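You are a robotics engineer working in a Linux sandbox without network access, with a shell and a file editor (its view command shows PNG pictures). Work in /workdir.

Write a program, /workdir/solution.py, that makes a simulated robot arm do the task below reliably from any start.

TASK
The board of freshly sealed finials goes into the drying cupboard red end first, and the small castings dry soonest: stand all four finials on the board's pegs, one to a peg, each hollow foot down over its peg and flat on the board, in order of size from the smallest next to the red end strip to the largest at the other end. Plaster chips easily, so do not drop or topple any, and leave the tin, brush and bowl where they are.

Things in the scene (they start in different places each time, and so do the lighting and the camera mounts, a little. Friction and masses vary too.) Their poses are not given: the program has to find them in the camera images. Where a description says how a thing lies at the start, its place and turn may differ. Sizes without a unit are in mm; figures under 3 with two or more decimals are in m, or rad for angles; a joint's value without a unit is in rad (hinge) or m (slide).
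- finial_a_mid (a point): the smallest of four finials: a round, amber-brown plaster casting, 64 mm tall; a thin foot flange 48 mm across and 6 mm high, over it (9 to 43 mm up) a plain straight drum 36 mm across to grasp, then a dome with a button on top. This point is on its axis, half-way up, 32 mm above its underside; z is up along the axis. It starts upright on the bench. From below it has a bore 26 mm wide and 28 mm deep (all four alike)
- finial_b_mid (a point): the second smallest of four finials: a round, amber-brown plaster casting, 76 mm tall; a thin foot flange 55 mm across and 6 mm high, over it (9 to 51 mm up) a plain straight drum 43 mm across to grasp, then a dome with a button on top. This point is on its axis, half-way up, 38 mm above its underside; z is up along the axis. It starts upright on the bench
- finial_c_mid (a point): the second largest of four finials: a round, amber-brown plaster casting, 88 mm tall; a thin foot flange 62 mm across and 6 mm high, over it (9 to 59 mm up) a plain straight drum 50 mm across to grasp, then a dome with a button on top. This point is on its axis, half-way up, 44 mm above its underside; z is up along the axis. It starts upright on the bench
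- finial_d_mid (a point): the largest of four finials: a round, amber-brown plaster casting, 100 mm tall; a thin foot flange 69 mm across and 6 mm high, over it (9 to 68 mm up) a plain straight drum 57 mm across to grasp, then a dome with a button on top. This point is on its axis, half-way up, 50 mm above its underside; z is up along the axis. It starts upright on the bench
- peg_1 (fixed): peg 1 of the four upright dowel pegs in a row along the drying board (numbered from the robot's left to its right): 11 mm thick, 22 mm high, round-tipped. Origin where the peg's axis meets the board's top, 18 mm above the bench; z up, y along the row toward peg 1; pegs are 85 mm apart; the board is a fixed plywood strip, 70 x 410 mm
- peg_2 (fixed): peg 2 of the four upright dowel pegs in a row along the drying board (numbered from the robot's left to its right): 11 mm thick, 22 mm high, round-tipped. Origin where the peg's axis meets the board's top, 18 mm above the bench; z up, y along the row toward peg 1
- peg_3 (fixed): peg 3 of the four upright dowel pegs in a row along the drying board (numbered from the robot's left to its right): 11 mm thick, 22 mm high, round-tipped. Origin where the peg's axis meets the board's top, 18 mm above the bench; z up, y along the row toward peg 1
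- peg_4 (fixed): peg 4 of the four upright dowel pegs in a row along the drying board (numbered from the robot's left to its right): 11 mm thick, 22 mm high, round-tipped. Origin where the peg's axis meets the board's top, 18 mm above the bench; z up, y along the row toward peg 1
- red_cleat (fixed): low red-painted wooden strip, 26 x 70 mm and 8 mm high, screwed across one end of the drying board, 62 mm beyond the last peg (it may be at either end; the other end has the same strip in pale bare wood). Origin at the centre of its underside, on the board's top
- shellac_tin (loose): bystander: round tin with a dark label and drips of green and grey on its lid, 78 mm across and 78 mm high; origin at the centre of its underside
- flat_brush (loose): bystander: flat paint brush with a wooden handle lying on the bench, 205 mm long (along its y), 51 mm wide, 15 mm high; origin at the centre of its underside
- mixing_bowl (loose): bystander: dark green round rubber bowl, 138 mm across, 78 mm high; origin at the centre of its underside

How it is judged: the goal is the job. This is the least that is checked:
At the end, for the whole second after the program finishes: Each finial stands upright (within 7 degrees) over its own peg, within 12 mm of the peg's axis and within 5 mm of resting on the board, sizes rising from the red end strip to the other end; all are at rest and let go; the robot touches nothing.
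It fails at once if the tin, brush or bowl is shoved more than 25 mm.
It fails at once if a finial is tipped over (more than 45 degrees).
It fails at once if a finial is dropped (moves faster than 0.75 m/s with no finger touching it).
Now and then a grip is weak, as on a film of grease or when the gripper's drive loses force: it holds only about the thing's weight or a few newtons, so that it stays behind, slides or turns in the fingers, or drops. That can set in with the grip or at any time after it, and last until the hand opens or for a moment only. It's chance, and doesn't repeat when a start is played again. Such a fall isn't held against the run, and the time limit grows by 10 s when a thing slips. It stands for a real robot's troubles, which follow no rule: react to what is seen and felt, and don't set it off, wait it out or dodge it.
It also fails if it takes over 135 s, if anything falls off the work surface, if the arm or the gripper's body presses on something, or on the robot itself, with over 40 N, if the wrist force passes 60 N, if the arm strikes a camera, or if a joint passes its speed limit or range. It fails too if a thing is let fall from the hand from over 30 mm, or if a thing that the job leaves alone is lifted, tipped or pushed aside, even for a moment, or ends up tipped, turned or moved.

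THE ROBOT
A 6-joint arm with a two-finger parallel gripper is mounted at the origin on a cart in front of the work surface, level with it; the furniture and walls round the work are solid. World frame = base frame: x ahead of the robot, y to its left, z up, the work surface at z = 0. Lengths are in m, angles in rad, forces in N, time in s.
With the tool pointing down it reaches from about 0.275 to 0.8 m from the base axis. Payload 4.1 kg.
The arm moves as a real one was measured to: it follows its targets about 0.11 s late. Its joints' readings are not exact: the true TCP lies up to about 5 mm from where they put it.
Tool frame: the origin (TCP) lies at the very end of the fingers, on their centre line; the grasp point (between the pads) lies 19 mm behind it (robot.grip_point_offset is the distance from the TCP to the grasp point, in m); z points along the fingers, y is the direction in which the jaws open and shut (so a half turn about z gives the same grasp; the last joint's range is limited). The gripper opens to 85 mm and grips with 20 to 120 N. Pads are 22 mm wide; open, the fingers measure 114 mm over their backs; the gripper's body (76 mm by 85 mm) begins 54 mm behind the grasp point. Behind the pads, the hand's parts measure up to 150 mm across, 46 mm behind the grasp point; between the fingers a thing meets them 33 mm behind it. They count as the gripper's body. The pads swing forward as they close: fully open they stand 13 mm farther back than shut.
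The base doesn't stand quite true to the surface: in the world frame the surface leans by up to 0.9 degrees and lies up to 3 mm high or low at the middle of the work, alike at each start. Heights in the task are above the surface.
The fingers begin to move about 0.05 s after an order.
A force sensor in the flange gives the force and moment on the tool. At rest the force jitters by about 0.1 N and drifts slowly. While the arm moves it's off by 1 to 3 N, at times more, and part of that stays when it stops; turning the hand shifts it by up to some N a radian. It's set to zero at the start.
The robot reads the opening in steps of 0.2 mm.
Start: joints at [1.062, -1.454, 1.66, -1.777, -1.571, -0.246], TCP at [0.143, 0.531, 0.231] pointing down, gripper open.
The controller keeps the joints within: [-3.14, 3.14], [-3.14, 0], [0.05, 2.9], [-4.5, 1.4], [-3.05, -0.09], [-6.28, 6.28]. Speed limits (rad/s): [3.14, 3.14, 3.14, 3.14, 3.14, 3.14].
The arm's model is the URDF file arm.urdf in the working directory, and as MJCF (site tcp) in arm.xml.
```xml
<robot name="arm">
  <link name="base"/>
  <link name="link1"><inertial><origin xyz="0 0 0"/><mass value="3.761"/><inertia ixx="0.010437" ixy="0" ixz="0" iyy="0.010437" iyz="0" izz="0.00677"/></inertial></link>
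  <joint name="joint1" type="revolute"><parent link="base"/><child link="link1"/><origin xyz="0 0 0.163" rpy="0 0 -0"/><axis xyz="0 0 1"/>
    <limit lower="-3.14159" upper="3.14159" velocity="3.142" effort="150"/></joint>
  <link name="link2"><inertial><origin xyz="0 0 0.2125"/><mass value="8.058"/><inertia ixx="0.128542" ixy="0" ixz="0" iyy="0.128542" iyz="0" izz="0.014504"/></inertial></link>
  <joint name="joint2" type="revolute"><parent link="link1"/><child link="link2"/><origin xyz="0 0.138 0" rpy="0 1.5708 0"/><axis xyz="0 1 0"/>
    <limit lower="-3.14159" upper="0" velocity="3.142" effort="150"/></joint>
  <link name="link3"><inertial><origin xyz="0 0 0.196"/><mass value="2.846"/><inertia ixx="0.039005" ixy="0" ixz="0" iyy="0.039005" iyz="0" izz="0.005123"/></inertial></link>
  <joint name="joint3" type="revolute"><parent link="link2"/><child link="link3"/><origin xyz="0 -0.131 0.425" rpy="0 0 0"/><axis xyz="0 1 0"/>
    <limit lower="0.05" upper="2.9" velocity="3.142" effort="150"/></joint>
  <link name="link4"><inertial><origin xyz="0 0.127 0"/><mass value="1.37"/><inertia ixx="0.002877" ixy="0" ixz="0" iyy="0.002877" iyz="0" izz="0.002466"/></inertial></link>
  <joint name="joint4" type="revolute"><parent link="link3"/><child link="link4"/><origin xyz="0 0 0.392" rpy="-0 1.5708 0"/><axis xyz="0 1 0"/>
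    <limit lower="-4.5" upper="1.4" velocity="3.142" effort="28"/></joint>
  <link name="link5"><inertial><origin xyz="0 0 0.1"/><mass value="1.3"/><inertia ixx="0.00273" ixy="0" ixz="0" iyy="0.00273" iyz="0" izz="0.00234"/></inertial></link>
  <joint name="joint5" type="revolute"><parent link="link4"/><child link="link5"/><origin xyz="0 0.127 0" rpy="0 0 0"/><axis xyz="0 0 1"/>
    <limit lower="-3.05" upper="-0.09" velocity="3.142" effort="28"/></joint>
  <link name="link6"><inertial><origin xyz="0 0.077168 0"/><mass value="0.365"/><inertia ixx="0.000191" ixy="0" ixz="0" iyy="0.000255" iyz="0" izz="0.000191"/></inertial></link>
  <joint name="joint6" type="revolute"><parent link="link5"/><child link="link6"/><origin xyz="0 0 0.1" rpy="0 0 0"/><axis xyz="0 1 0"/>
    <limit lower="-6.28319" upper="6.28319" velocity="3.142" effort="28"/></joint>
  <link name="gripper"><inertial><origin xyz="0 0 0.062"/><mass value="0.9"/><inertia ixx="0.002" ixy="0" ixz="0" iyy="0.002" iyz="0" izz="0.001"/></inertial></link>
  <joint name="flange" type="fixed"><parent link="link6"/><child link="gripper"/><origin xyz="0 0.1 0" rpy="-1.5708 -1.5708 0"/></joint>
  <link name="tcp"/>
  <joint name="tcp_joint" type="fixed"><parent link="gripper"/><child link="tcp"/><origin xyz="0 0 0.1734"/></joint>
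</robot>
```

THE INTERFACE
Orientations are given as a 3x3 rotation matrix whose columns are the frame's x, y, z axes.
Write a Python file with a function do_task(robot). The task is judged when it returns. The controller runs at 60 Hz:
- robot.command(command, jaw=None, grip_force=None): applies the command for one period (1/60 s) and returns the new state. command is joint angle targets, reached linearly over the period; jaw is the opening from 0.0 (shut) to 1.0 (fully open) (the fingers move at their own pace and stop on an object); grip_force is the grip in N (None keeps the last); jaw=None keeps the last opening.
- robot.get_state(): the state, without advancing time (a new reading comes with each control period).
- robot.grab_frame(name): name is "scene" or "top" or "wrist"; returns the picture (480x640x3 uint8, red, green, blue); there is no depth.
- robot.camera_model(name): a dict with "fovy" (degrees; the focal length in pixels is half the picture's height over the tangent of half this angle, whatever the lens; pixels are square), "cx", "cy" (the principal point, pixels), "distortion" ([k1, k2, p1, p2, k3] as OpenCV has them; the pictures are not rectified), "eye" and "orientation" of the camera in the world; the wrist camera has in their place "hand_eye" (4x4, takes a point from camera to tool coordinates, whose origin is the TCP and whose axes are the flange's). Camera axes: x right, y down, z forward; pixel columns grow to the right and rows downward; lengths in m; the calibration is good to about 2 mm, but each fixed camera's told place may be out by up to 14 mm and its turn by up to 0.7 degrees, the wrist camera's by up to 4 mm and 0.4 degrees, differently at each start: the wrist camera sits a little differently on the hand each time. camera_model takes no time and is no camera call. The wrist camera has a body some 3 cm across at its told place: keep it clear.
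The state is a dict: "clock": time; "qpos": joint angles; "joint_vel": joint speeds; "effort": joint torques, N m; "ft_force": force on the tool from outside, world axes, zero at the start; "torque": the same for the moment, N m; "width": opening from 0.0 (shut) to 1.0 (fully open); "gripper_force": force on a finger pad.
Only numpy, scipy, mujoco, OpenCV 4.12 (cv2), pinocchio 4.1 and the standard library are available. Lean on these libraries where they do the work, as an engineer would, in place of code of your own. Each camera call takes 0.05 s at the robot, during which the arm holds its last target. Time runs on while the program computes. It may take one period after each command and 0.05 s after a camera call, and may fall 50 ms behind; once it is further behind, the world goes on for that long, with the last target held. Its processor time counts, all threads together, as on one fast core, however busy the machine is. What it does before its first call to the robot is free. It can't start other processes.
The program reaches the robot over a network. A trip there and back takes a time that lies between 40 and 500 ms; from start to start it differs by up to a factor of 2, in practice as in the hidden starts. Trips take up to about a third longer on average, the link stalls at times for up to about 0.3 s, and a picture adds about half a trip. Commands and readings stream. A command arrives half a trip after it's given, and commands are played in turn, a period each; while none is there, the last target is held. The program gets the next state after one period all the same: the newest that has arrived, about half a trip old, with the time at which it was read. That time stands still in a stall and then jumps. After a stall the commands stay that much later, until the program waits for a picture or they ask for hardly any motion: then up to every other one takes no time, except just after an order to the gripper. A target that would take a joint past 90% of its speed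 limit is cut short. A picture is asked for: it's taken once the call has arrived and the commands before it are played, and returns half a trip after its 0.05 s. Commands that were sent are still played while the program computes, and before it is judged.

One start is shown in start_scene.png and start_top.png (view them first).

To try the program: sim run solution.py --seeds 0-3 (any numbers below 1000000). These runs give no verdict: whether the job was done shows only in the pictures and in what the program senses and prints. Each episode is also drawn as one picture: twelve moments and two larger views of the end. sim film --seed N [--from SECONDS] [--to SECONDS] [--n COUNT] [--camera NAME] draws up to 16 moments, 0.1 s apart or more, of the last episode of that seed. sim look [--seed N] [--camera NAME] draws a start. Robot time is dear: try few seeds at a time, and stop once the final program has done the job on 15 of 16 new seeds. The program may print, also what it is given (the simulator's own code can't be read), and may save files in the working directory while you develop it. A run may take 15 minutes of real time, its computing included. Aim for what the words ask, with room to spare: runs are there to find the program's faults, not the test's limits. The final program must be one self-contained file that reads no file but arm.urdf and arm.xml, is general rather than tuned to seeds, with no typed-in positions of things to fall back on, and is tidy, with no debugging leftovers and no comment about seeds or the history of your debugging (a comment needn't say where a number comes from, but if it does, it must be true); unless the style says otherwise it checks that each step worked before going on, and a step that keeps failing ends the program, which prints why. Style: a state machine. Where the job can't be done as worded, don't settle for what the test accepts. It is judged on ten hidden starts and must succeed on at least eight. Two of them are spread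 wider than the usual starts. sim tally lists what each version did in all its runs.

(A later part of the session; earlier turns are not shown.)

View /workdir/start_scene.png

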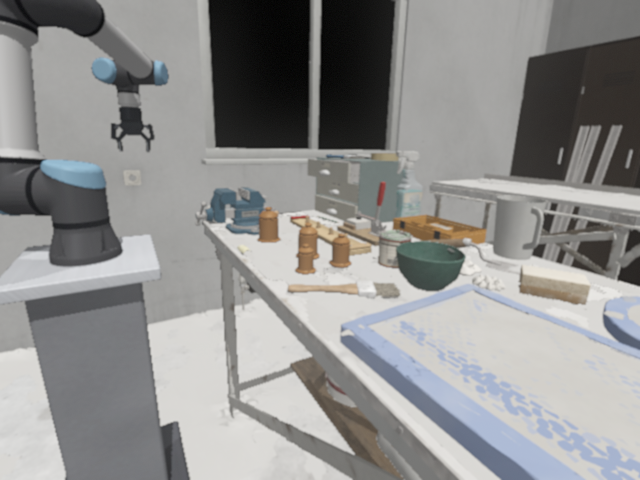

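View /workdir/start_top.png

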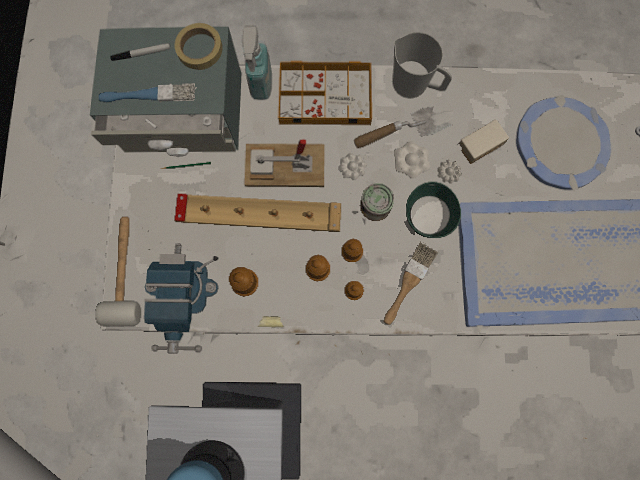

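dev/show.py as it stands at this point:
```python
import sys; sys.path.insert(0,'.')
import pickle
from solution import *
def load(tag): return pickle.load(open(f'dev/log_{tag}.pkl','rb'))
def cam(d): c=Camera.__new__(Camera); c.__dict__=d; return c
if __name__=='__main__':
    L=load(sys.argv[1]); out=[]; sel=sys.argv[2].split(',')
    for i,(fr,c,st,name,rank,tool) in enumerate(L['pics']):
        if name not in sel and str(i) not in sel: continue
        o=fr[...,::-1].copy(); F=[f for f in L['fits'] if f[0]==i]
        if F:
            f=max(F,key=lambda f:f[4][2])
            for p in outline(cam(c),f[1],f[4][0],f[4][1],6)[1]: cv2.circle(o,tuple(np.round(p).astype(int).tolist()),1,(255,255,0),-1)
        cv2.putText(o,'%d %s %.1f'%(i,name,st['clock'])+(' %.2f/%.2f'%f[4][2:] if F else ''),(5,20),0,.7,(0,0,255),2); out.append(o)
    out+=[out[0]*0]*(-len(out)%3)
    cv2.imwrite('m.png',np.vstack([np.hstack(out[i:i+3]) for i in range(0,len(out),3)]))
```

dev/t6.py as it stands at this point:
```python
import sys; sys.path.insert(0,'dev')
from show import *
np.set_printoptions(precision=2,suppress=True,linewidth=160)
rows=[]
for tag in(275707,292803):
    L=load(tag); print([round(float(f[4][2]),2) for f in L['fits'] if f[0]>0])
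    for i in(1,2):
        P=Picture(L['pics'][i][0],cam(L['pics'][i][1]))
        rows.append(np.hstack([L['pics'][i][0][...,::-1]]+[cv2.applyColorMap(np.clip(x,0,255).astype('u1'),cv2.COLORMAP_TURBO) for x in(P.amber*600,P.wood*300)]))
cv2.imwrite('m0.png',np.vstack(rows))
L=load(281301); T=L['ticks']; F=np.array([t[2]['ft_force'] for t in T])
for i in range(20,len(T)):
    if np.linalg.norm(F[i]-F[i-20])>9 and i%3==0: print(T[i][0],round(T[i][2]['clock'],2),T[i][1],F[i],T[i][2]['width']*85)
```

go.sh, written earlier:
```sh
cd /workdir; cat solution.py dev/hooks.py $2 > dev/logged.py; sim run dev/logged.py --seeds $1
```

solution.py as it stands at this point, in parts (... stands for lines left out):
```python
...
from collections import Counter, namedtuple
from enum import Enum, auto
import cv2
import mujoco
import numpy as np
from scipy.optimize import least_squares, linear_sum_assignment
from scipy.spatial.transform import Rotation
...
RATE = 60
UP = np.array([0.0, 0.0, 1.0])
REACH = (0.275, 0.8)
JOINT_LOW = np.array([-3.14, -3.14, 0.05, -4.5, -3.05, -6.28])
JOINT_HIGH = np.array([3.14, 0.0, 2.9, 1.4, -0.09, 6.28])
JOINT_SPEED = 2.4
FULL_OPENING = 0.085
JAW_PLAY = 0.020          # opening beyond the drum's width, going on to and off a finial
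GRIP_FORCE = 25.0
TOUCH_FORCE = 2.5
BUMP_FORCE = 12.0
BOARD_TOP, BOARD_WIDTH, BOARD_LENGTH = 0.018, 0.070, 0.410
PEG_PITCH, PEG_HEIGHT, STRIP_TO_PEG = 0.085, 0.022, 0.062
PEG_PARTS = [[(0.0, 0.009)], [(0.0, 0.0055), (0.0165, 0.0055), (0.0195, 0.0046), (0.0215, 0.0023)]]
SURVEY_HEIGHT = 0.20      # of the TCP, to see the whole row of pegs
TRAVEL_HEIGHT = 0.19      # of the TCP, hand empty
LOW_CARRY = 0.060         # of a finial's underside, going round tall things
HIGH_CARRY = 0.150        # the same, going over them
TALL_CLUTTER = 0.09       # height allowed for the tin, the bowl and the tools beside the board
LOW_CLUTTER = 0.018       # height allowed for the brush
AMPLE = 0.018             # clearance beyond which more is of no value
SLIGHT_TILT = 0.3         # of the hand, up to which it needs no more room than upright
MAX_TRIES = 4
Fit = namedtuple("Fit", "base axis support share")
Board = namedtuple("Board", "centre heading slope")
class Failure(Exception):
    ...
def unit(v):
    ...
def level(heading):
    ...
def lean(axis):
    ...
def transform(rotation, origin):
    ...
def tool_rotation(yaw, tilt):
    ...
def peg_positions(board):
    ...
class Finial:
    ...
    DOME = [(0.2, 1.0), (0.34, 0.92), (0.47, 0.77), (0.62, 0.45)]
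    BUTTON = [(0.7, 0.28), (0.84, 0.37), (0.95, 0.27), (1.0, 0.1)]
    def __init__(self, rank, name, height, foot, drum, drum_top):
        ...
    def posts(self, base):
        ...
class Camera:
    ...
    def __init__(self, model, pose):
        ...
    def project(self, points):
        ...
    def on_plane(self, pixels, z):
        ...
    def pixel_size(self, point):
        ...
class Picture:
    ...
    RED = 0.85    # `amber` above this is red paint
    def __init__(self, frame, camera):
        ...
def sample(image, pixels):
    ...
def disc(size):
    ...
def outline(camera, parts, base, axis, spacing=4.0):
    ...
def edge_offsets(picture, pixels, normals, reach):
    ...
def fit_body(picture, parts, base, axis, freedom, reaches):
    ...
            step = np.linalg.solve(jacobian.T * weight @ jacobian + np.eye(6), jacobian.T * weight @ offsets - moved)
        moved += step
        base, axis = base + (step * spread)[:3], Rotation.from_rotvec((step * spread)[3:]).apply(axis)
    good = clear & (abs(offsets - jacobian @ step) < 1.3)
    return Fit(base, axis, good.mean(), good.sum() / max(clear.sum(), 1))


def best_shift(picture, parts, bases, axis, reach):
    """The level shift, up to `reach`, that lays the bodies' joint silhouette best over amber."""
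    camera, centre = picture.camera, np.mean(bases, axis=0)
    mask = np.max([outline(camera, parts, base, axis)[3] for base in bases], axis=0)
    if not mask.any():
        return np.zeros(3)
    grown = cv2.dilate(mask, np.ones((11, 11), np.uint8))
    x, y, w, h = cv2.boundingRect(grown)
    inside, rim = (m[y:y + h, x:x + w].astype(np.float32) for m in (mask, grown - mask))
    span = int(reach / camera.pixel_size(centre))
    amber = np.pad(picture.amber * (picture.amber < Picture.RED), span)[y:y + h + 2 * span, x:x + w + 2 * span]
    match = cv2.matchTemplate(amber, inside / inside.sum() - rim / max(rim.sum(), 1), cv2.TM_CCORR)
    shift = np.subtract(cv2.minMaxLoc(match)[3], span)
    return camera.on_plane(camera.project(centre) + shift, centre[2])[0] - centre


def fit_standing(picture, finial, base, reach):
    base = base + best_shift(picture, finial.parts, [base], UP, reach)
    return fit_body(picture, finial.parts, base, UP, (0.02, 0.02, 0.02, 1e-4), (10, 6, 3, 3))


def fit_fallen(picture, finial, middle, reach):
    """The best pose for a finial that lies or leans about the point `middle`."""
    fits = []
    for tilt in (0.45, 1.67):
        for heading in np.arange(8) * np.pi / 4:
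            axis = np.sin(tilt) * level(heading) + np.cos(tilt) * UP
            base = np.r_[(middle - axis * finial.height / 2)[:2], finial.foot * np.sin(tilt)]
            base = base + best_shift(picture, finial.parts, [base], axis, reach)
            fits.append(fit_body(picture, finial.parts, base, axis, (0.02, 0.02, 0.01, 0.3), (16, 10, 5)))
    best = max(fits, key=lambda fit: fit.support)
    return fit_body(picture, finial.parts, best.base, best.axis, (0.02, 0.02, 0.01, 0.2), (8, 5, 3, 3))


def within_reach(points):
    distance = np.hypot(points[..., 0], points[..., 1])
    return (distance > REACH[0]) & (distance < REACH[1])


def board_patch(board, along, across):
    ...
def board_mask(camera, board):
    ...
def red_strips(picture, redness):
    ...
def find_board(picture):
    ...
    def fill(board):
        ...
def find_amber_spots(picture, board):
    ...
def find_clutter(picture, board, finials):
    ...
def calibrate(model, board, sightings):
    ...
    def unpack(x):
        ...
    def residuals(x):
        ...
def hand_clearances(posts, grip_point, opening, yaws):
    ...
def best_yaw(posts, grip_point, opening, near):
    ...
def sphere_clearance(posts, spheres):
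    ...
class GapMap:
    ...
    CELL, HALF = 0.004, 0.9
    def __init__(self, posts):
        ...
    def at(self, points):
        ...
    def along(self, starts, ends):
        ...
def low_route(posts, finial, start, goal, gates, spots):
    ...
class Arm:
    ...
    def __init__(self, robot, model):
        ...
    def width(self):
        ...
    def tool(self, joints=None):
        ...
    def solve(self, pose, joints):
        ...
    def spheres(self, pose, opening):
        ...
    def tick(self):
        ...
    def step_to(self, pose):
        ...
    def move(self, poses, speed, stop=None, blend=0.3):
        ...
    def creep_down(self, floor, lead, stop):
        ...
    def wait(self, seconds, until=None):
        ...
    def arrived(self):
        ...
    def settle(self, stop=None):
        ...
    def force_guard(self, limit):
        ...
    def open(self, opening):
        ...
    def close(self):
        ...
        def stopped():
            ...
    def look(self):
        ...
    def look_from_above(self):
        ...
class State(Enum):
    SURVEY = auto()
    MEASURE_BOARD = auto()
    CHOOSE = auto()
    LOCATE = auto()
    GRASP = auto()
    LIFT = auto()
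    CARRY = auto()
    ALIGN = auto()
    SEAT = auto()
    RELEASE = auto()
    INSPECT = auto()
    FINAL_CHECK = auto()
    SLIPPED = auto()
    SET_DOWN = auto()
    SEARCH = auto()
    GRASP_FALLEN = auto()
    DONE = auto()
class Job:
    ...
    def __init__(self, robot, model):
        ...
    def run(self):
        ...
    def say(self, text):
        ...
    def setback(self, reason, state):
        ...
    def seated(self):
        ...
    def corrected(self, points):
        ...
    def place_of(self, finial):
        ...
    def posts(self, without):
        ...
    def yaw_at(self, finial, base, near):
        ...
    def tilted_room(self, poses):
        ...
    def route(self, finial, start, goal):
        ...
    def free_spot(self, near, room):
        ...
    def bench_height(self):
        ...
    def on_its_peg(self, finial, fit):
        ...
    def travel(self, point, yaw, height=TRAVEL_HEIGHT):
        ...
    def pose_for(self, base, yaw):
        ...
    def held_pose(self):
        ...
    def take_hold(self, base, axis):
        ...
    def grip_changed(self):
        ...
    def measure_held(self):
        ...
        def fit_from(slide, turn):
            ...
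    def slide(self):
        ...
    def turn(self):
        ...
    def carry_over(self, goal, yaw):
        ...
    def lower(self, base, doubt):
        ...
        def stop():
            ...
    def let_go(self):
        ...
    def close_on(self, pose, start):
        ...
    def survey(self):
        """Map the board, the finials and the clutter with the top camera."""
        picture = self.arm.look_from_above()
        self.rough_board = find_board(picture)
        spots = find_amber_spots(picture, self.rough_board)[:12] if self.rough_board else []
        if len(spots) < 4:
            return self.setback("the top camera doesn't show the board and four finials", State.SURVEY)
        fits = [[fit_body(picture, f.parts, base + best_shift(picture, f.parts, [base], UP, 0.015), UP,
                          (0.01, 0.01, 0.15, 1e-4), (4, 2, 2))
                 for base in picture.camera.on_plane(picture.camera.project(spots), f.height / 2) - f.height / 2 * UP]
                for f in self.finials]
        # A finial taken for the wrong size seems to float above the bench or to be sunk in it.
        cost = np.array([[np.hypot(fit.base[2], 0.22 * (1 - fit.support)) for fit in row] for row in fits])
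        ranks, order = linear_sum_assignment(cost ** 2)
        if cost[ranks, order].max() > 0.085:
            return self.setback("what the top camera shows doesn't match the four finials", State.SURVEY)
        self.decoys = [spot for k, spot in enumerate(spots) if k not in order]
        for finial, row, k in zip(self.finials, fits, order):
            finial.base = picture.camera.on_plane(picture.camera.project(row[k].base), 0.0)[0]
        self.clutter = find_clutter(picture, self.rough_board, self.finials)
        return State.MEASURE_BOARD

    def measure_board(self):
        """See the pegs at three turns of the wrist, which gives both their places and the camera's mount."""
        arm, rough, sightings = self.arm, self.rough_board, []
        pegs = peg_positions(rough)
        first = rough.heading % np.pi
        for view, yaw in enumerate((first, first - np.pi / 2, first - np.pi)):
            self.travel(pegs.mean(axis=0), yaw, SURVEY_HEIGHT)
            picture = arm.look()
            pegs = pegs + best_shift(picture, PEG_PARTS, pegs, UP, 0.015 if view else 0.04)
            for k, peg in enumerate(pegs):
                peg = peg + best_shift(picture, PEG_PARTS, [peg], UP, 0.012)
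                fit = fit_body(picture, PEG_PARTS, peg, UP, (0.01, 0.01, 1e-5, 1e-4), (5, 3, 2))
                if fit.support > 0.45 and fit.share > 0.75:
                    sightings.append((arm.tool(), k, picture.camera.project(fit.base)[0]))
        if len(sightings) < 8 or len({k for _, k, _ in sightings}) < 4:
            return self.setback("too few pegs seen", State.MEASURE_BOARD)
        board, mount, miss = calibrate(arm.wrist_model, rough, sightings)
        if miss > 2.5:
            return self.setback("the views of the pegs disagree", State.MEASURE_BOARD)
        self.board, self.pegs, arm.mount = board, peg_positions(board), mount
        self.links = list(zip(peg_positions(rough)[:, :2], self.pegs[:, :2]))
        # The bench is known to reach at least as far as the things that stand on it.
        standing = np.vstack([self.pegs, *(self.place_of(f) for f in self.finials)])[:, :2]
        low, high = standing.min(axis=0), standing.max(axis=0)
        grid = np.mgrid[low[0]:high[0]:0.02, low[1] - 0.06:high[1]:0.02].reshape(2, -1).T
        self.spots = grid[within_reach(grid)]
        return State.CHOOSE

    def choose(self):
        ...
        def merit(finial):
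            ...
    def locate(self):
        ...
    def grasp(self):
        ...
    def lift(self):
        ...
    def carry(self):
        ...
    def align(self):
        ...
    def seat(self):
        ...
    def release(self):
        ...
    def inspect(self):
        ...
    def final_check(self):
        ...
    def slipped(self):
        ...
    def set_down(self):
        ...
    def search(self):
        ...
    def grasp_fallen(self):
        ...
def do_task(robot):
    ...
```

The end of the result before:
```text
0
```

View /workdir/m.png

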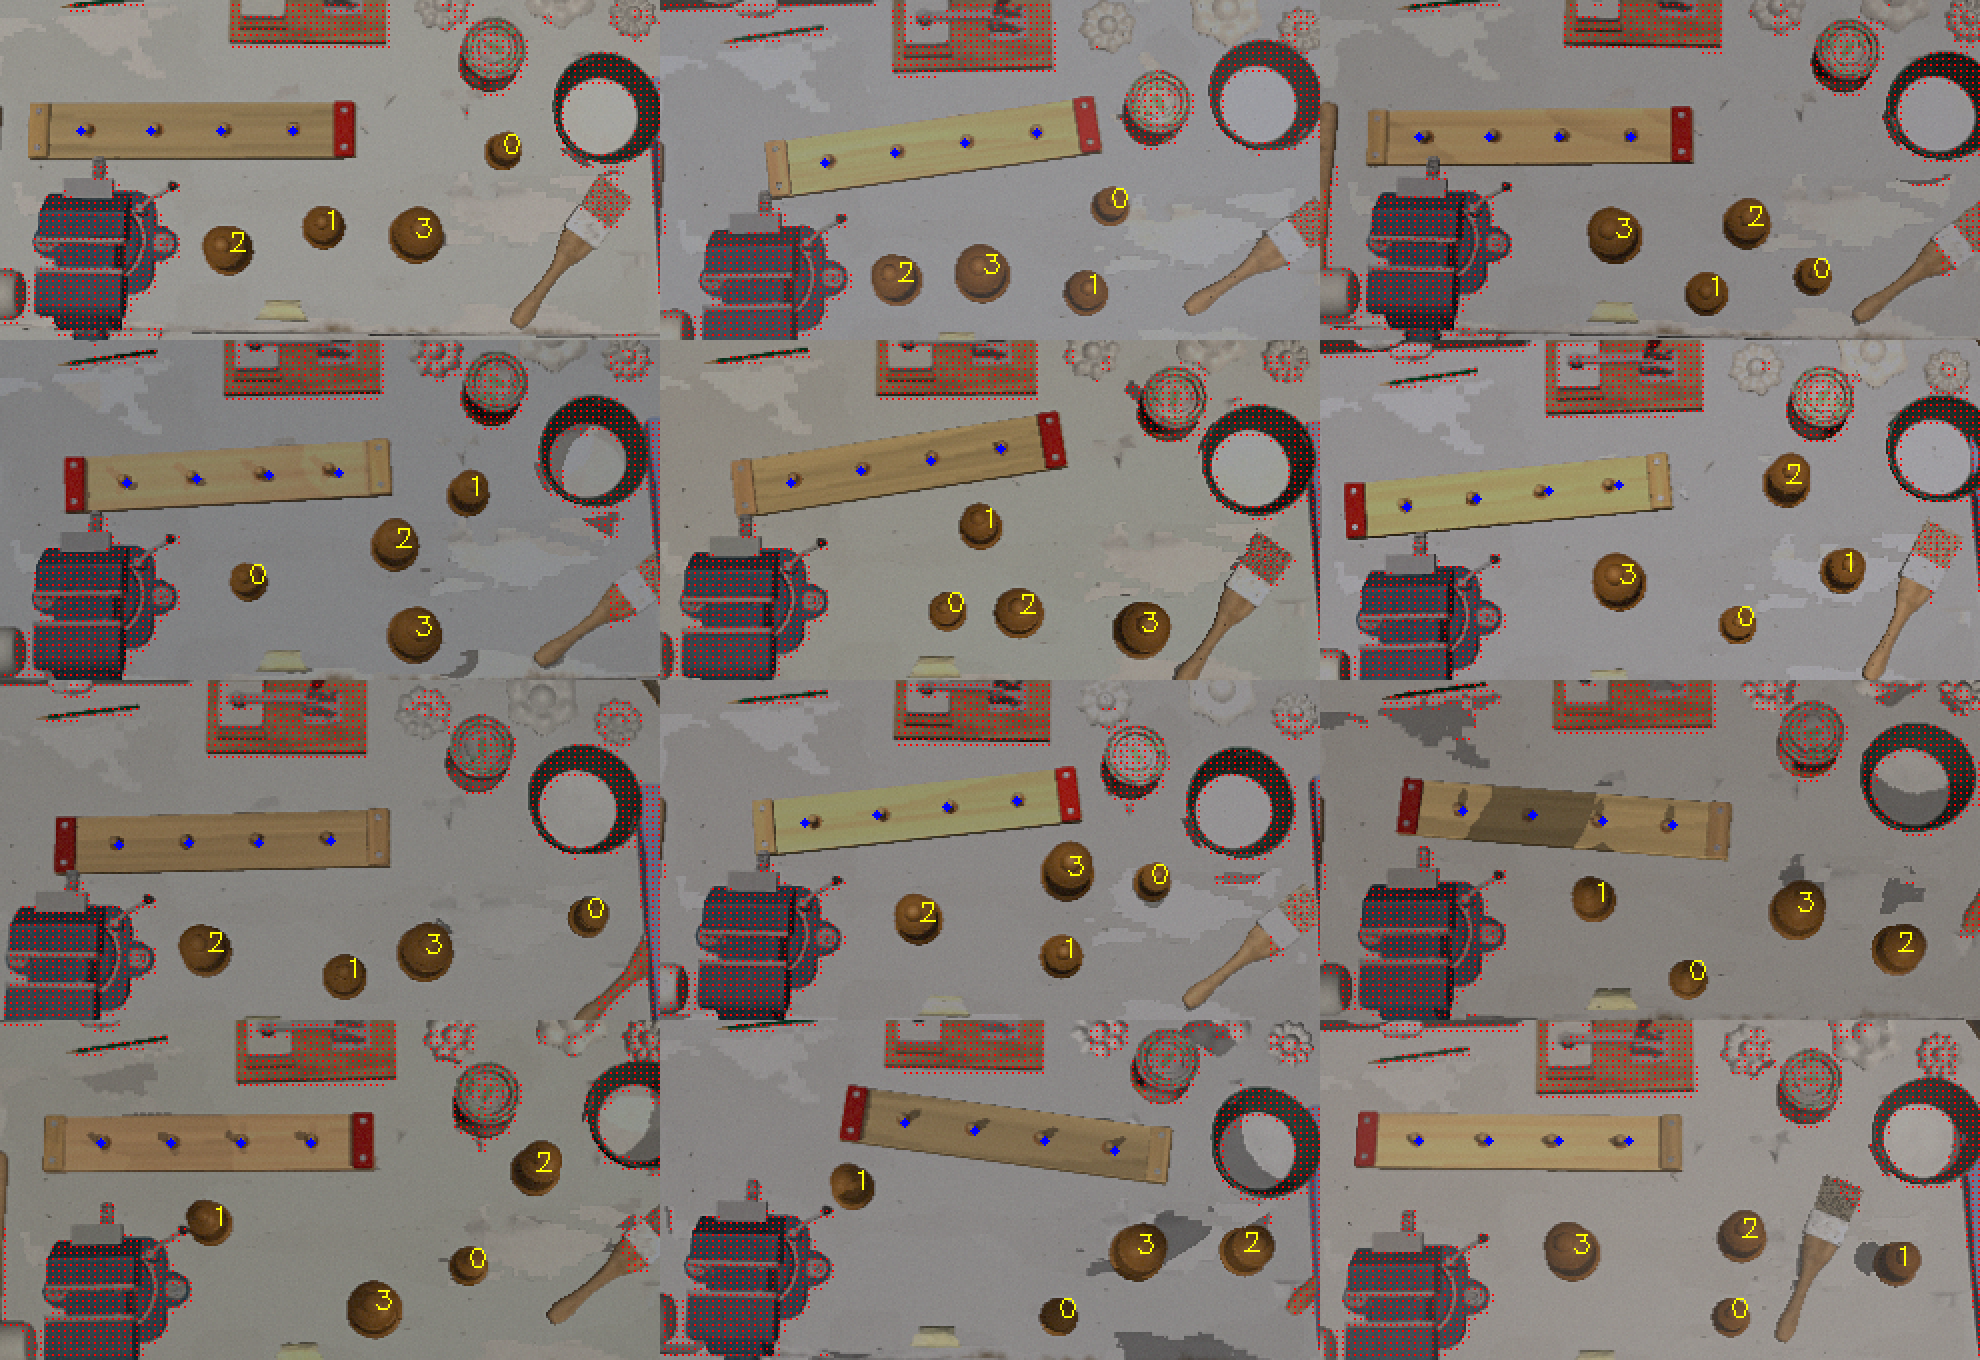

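```bash
cd /workdir; bash dev/go.sh 216,233,209,115 | grep -v -e 'LIFT held' -e 'seated$'
```

```text
seed 216: ran (67.22 s, 1.17 s of it while the program computed)
  peaks (forces smoothed over 0.04 s; joint_speed as a share of its limit): {'wrist_N': 6.44, 'joint_speed': 0.75}
  printed:
    log 290908
      6.5 MEASURE_BOARD [568.1 -19.1  13.5] slope -9.7
      8.0 LOCATE 1 [ 377.8 -242.8   -4. ] lean 0 sup 0.99 room 18
      13.5 CARRY zmax 85
      14.2 ALIGN held [ 1.2  0.4 33.9] ax [-1.   0.2] slide 4.0 sup 0.69/0.99 w 41.7
      17.3 SEAT  short 0.7 Fmax 6.0 room 18
      18.7 INSPECT [-0.  -0.   1.9] sup 0.99
      20.4 LOCATE 0 [ 401.8 -371.9   -1.2] lean 0 sup 1.00 room 18
      26.1 CARRY zmax 79
      26.8 ALIGN held [ 1.1  0.3 23. ] ax [-2.6  0.3] slide -0.1 sup 0.44/0.98 w 35.0
      29.8 SEAT  short 1.0 Fmax 6.1 room 18
      31.2 INSPECT [ 0.1 -0.2  2.3] sup 1.00
      32.3 LOCATE 3 [ 445.8 -129.3   -6.2] lean 0 sup 0.95 room 18
      38.6 CARRY zmax 188
      39.5 ALIGN held [ 1.   0.2 42.1] ax [0.3 0.4] slide -1.2 sup 0.51/0.98 w 55.9
      42.8 SEAT  short -0.5 Fmax 4.5 room 18
      44.2 INSPECT [-0.6  0.  -1.5] sup 0.83
      46.0 LOCATE 2 [ 464.2 -291.4   -2.7] lean 0 sup 0.94 room 18
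    [ 49.0 s] second largest finial: it slipped as it was lifted
      51.5 LOCATE 2 [ 461.5 -288.7   -2.5] lean 0 sup 0.94 room 18
      58.2 CARRY zmax 183
      58.9 ALIGN held [ 0.6 -0.  37.1] ax [-0.8  0.5] slide 0.5 sup 0.51/0.99 w 49.0
      62.4 SEAT  short -1.0 Fmax 6.2 room 9
      63.8 INSPECT [-0.7 -0.3  0.6] sup 0.93
    [ 65.7 s] all four finials stand on their pegs, the smallest at the red end
      65.7 FINAL_CHECK [ 0.1 -0.1 -0.6] 1.00 [ 0.1  0.3 -3.3] 0.96 [-0.6  0.   0.4] 0.96 [-0.2  0.8 -1.4] 0.98
seed 233: ran (25.55 s, 0.97 s of it while the program computed)
  peaks (forces smoothed over 0.04 s; joint_speed as a share of its limit): {'wrist_N': 2.1, 'joint_speed': 0.61}
  printed:
    log 288759
    [  6.6 s] too few pegs seen
    [ 12.6 s] too few pegs seen
    [ 18.1 s] too few pegs seen
    [ 24.2 s] too few pegs seen
    [ 24.2 s] STOP too few pegs seen, 4 times
seed 209: ran (61.22 s, 1.12 s of it while the program computed)
  peaks (forces smoothed over 0.04 s; joint_speed as a share of its limit): {'wrist_N': 7.93, 'joint_speed': 0.67}
  printed:
    log 275915
      6.7 MEASURE_BOARD [621.2 -12.1  18.1] slope -11.2
      8.3 LOCATE 2 [ 413.  -226.8    0.6] lean 0 sup 1.00 room 18
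      13.8 CARRY zmax 97
      14.9 ALIGN held [ 0.6 -0.7 36.7] ax [-0.5  0.3] slide 0.1 sup 0.69/0.93 w 48.8
      18.4 SEAT  short -0.5 Fmax 7.6 room 18
      19.8 INSPECT [-0.7  0.2  0.8] sup 0.97
      21.4 LOCATE 0 [ 550.4 -285.2    2.6] lean 0 sup 1.00 room 18
      26.4 CARRY zmax 83
      27.2 ALIGN held [ 0.6 -0.7 23.7] ax [-2.6  0.4] slide 0.6 sup 0.65/1.00 w 34.8
      30.4 SEAT  short -0.4 Fmax 4.3 room 18
      31.9 INSPECT [-0.9  0.4 -0.1] sup 0.99
      33.2 LOCATE 1 [460.4 -48.8  -1.1] lean 0 sup 1.00 room 11
      37.9 CARRY zmax 91
      38.6 ALIGN held [ 0.6 -0.6 30.7] ax [-1.6  0.3] slide 0.9 sup 0.64/1.00 w 41.7
      42.0 SEAT  short -0.4 Fmax 5.8 room 18
      43.3 INSPECT [-0.4 -0.6  1.9] sup 0.95
      45.1 LOCATE 3 [ 457.1 -407.2    3.9] lean 0 sup 0.98 room 18
      52.8 CARRY zmax 194
      53.6 ALIGN held [ 0.2 -0.3 43.4] ax [ 0.6 -0.1] slide 0.1 sup 0.64/0.97 w 55.8
      56.7 SEAT  short 0.2 Fmax 6.1 room 18
      58.0 INSPECT [-0.9  0.1 -1. ] sup 0.91
    [ 59.8 s] all four finials stand on their pegs, the smallest at the red end
      59.8 FINAL_CHECK [-0.7  0.8  0.8] 1.00 [-0.5  0.1 -2.2] 0.98 [-0.9  0.6  1.3] 0.96 [-0.9  1.  -0.8] 0.96
seed 115: ran (59.83 s, 1.12 s of it while the program computed)
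  peaks (forces smoothed over 0.04 s; joint_speed as a share of its limit): {'wrist_N': 7.24, 'joint_speed': 0.69}
  printed:
    log 278759
      6.6 MEASURE_BOARD [596.1 -64.6  12.6] slope 9.4
      7.8 LOCATE 0 [490.4 -72.8  -7. ] lean 0 sup 1.00 room 18
      12.8 CARRY zmax 78
      13.6 ALIGN held [ 0.7  0.1 22. ] ax [-1.7  0.1] slide -1.2 sup 0.61/0.99 w 35.3
      16.9 SEAT  short 0.5 Fmax 2.8 room 18
      18.3 INSPECT [ 0.3 -0.6  0.7] sup 1.00
      20.1 LOCATE 2 [ 441.  -287.8   -3.6] lean 0 sup 1.00 room 18
      25.5 CARRY zmax 91
      26.3 ALIGN held [ 0.3  0.2 36.9] ax [-1. -0.] slide 0.4 sup 0.55/1.00 w 49.0
      29.4 SEAT  short 0.4 Fmax 5.9 room 18
      30.8 INSPECT [0.3 0.2 1.1] sup 0.96
      32.4 LOCATE 1 [ 525.1 -388.7   -2.4] lean 0 sup 0.98 room 18
      38.4 CARRY zmax 84
      39.2 ALIGN held [-0.2  0.5 29.6] ax [-1.7 -0.6] slide -0.2 sup 0.48/0.97 w 42.1
      42.6 SEAT  short -0.5 Fmax 6.6 room 18
      44.0 INSPECT [-0.7  1.2 -1.6] sup 0.99
      46.0 LOCATE 3 [ 485.9 -476.8   -4.7] lean 0 sup 1.00 room 18
      51.7 CARRY zmax 98
      52.4 ALIGN held [-0.5 -0.  39.8] ax [1.  0.1] slide -3.5 sup 0.42/0.96 w 56.1
      55.8 SEAT  short 0.2 Fmax 4.5 room 12
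      57.2 INSPECT [-0.5  0.9 -2.3] sup 0.96
    [ 58.3 s] all four finials stand on their pegs, the smallest at the red end
      58.3 FINAL_CHECK [ 0.9 -1.5  4. ] 1.00 [-0.5  1.5  1.4] 1.00 [-0.2  0.2 -4.1] 0.93 [-0.6  0.5 -2.1] 0.97
seed 115 drawn, picture: /workdir/pics/film_28_115.png
seed 209 drawn, picture: /workdir/pics/film_28_209.png
seed 216 drawn, picture: /workdir/pics/film_28_216.png
seed 233 drawn, picture: /workdir/pics/film_28_233.png
4 run
```

```bash
cd /workdir; cat > dev/t6.py <<'E'
import sys; sys.path.insert(0,'dev')
from show import *
rows=[]
L=load(288759); print([(round(float(f[4][2]),2),round(float(f[4][3]),2)) for f in L['fits'] if 0<f[0]<4])
for i in(1,2,3):
    P=Picture(L['pics'][i][0],cam(L['pics'][i][1])); o=L['pics'][i][0][...,::-1].copy(); print(np.percentile(P.light[100:400,290:330],[5,50]))
    for f in L['fits']:
        if f[0]==i: cv2.circle(o,np.round(P.camera.project(f[4][0])[0]).astype(int).tolist(),15,(255,255,0))
    rows.append(np.hstack([o]+[cv2.applyColorMap(np.clip(x,0,255).astype('u1'),cv2.COLORMAP_TURBO) for x in(P.amber*500,P.light*200)]))
cv2.imwrite('m0.png',np.vstack(rows))
E
python3 dev/t6.py
```

View /workdir/m0.png

```text
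[(0.22, 0.57), (0.16, 0.53), (0.17, 0.69), (0.24, 0.71), (0.25, 0.82), (0.22, 0.72), (0.23, 0.76), (0.29, 0.65), (0.22, 0.69), (0.17, 0.69), (0.12, 0.54), (0.2, 0.58)]
[0.57406826 1.09240955]
[0.38252483 0.99226403]
[0.8987249  1.04659152]
```

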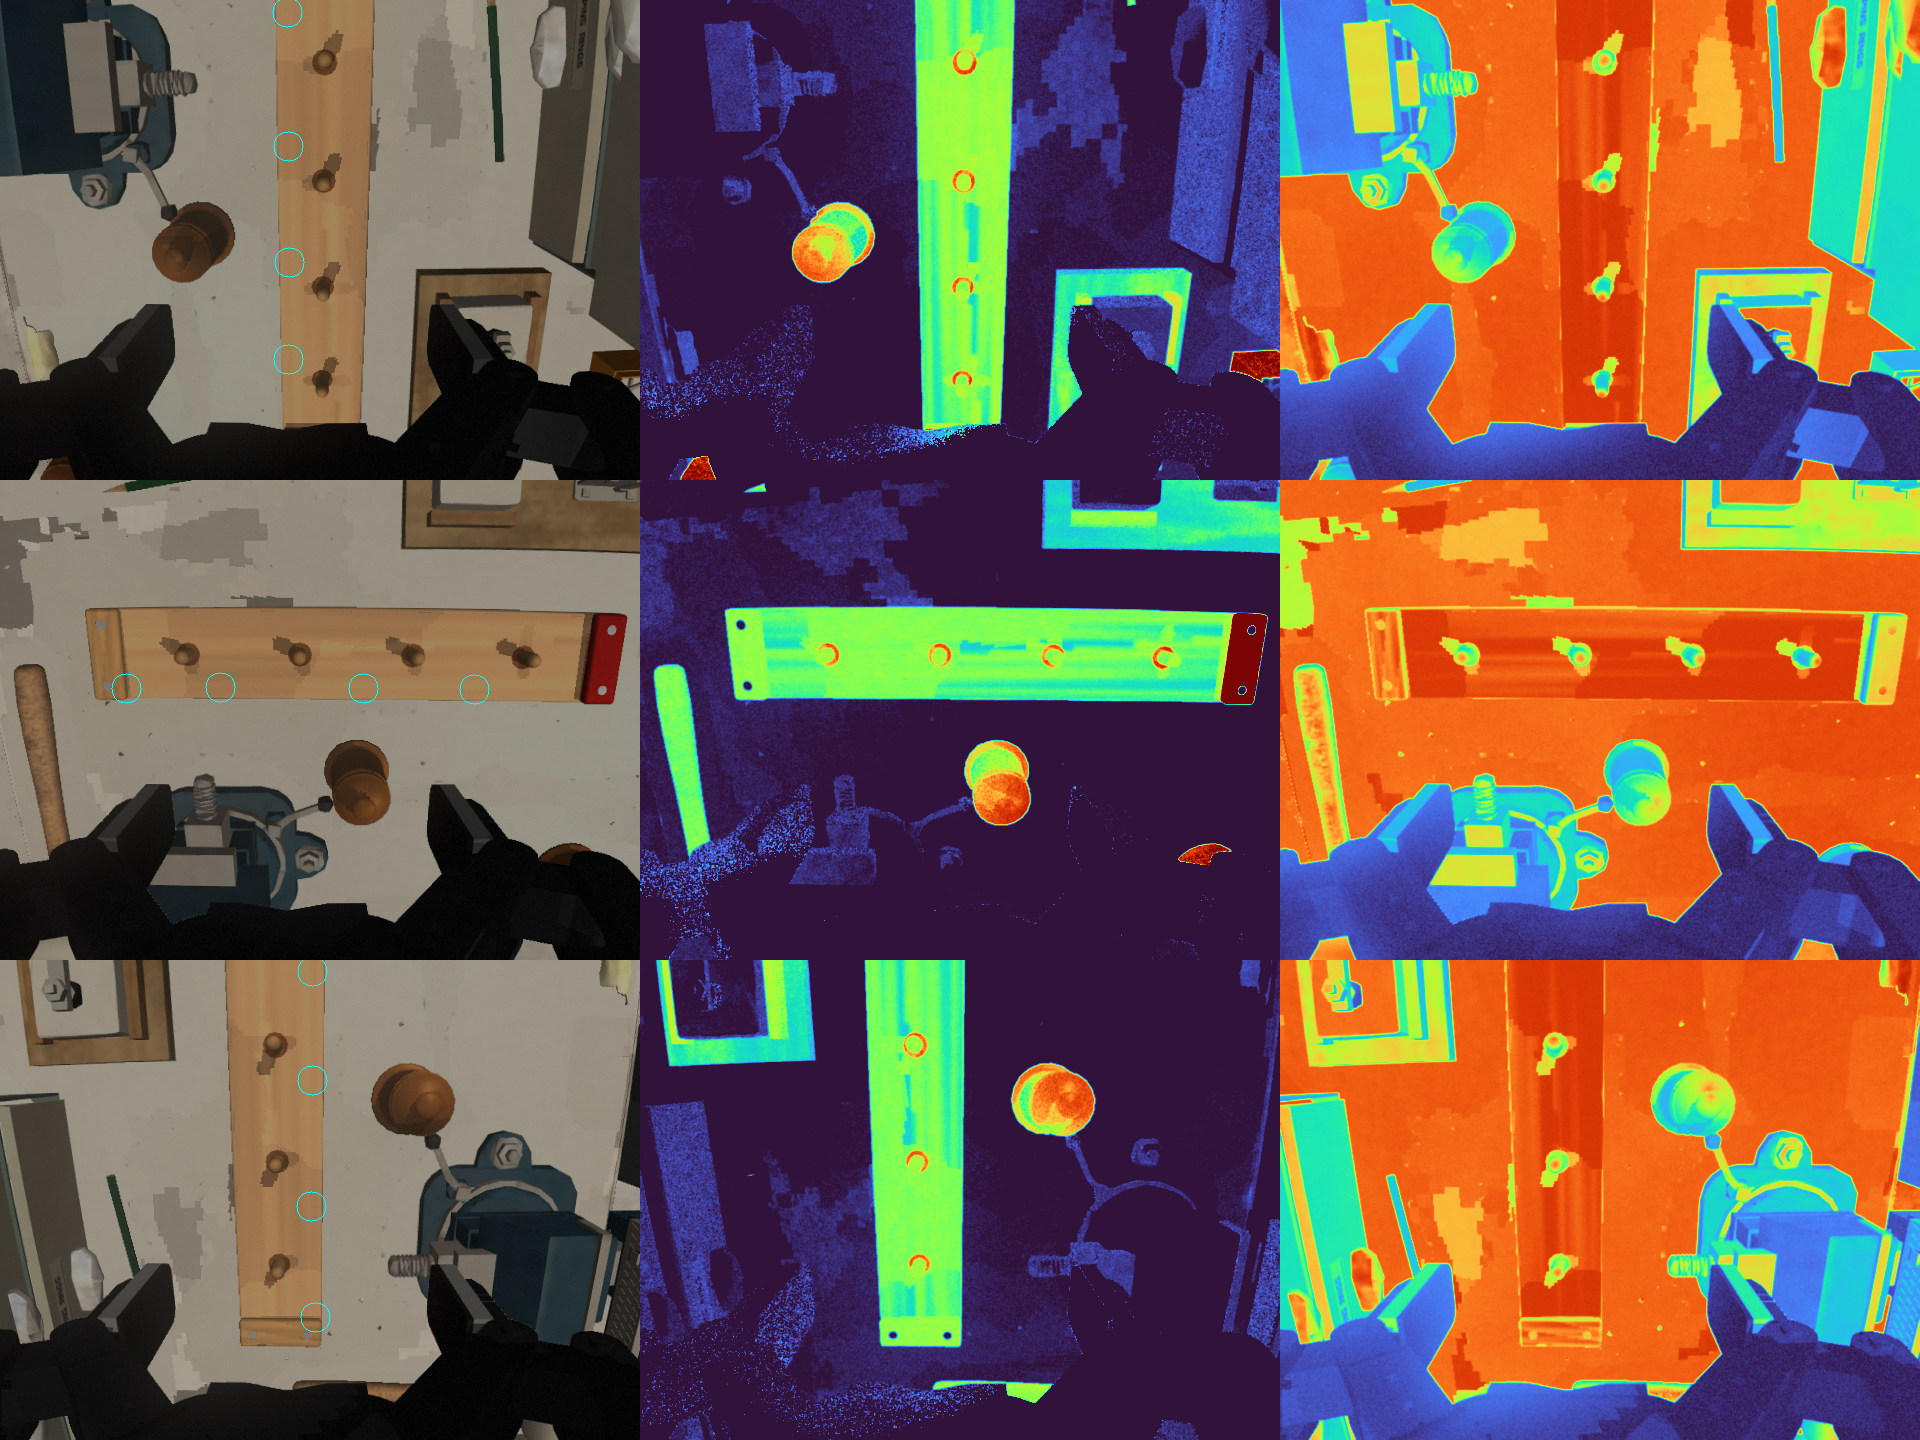

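```bash
cd /workdir; python3 - <<'E'
s=open('solution.py').read()
def rep(a,b):
    global s
    assert s.count(a)==1,a
    s=s.replace(a,b)
def between(a,b,new):
    global s
    i=s.index(a); j=s.index(b,i); s=s[:i]+new+s[j:]
rep('''def best_shift(picture, parts, bases, axis, reach):
    """The level shift, up to `reach`, that lays the bodies' joint silhouette best over amber."""
    camera, centre = picture.camera, np.mean(bases, axis=0)
''','''def best_shift(camera, amber, parts, bases, axis, reach):
    """The level shift, up to `reach`, that lays the bodies' joint silhouette best over amber."""
    centre = np.mean(bases, axis=0)
''')
rep("np.pad(picture.amber * (picture.amber < Picture.RED), span)","np.pad(amber * (amber < Picture.RED), span)")
between("            pegs = pegs + best_shift(picture, PEG","        if len(sightings) < 8",'''            pegs, pixels = sight_pegs(picture, pegs, 0.015 if view else 0.04)
            sightings += [(arm.tool(), k, pixel) for k, pixel in pixels.items()]
''')
rep('''def within_reach(''','''def sight_pegs(picture, pegs, reach):
    """The row of pegs moved on to the amber rings at their feet, and the pixel of each foot that shows well."""
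    camera, pixels = picture.camera, {}
    rings = cv2.morphologyEx(picture.amber, cv2.MORPH_TOPHAT, np.ones((31, 31), np.uint8))
    pegs = pegs + best_shift(camera, np.minimum(rings, 0.25), PEG_PARTS, pegs, UP, reach)
    for k, peg in enumerate(pegs):
        peg = peg + best_shift(camera, rings, PEG_PARTS, [peg], UP, 0.01)
        fit = fit_body(picture, PEG_PARTS, peg, UP, (0.01, 0.01, 1e-5, 1e-4), (6, 4, 3, 2))
        if fit.support > 0.45 and fit.share > 0.75:
            pixels[k] = camera.project(fit.base)[0]
    return pegs, pixels


def within_reach(''')
s=s.replace("best_shift(picture, finial.parts","best_shift(picture.camera, picture.amber, finial.parts")
between("        fits = [[fit_body(picture, f.parts","        # A finial taken",'''        fits = [[fit_far(picture, finial, spot) for spot in spots] for finial in self.finials]
''')
rep('''def fit_fallen(''','''def fit_far(picture, finial, spot):
    """A standing finial on an amber spot in the top camera's picture, at whatever height suits its size."""
    camera, half = picture.camera, finial.height / 2
    base = camera.on_plane(camera.project(spot), half)[0] - half * UP
    base = base + best_shift(camera, picture.amber, finial.parts, [base], UP, 0.015)
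    return fit_body(picture, finial.parts, base, UP, (0.01, 0.01, 0.15, 1e-4), (4, 2, 2))


def fit_fallen(''')
open('solution.py','w').write(s)
E
cat > dev/t9.py <<'E'
import sys,glob; sys.path.insert(0,'dev')
from show import *
np.set_printoptions(precision=1,suppress=True,linewidth=170)
for fn in sorted(glob.glob('dev/log_*')):
    L=pickle.load(open(fn,'rb')); p=L['pics']; b=find_board(Picture(p[0][0],cam(p[0][1]))); res=[]
    for off in([0,0,0],[.012,.012,0],[-.012,-.012,0]):
      pegs=peg_positions(b)+off; S=[]
      for v in range(3):
        pegs,px=sight_pegs(Picture(p[v+1][0],cam(p[v+1][1])),pegs,.015 if v else .04); S+=[(p[v+1][5],k,x) for k,x in px.items()]
      r=calibrate(L['job']['models']['wrist'],b,S) if S else (b,0,9); res.append('%d/%.1f'%(len(S),r[2]))
      if off[0]==0: d=(r[0].centre-b.centre)*1e3
    print(fn,res,d)
E
python3 dev/t9.py
```

```text
dev/log_275707.pkl ['12/0.5', '12/0.5', '12/0.4'] [16.1  7.6 -3.2]
dev/log_275915.pkl ['12/0.3', '12/0.3', '12/0.3'] [ 2.9 14.5  0.1]
dev/log_277178.pkl ['12/0.4', '12/0.4', '12/0.4'] [-0.2  5.8  0.7]
dev/log_278482.pkl ['12/0.1', '12/0.1', '12/0.1'] [ 2.8 -0.2 -2.5]
dev/log_278759.pkl ['12/0.3', '12/0.3', '12/0.3'] [ 8.6  3.6 -5.4]
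dev/log_281301.pkl ['12/0.3', '12/0.3', '12/0.3'] [17.9 12.3 -1.6]
dev/log_282712.pkl ['12/0.4', '12/0.4', '12/0.4'] [-0.1  2.   3.4]
dev/log_288759.pkl ['11/0.2', '11/0.2', '11/0.2'] [  9.4 -20.3  -4.2]
dev/log_290908.pkl ['12/0.3', '12/0.3', '12/0.3'] [  4.8 -10.2  -4.5]
dev/log_290980.pkl ['12/0.2', '12/0.2', '12/0.2'] [-12.4  -5.9  -0.7]
dev/log_292803.pkl ['12/0.2', '12/0.2', '12/0.2'] [ 1.   5.4 -1.8]
dev/log_297768.pkl ['12/0.2', '12/0.2', '12/0.2'] [ 10.9 -15.   -1.5]
dev/log_299181.pkl ['12/0.4', '12/0.4', '12/0.4'] [ 0.4 -9.1 -1.5]
dev/log_301611.pkl ['12/0.4', '12/0.4', '12/0.4'] [10.  -3.7 -5.2]
dev/log_305313.pkl ['12/0.4', '12/0.4', '12/0.4'] [1.5 9.5 1. ]
```

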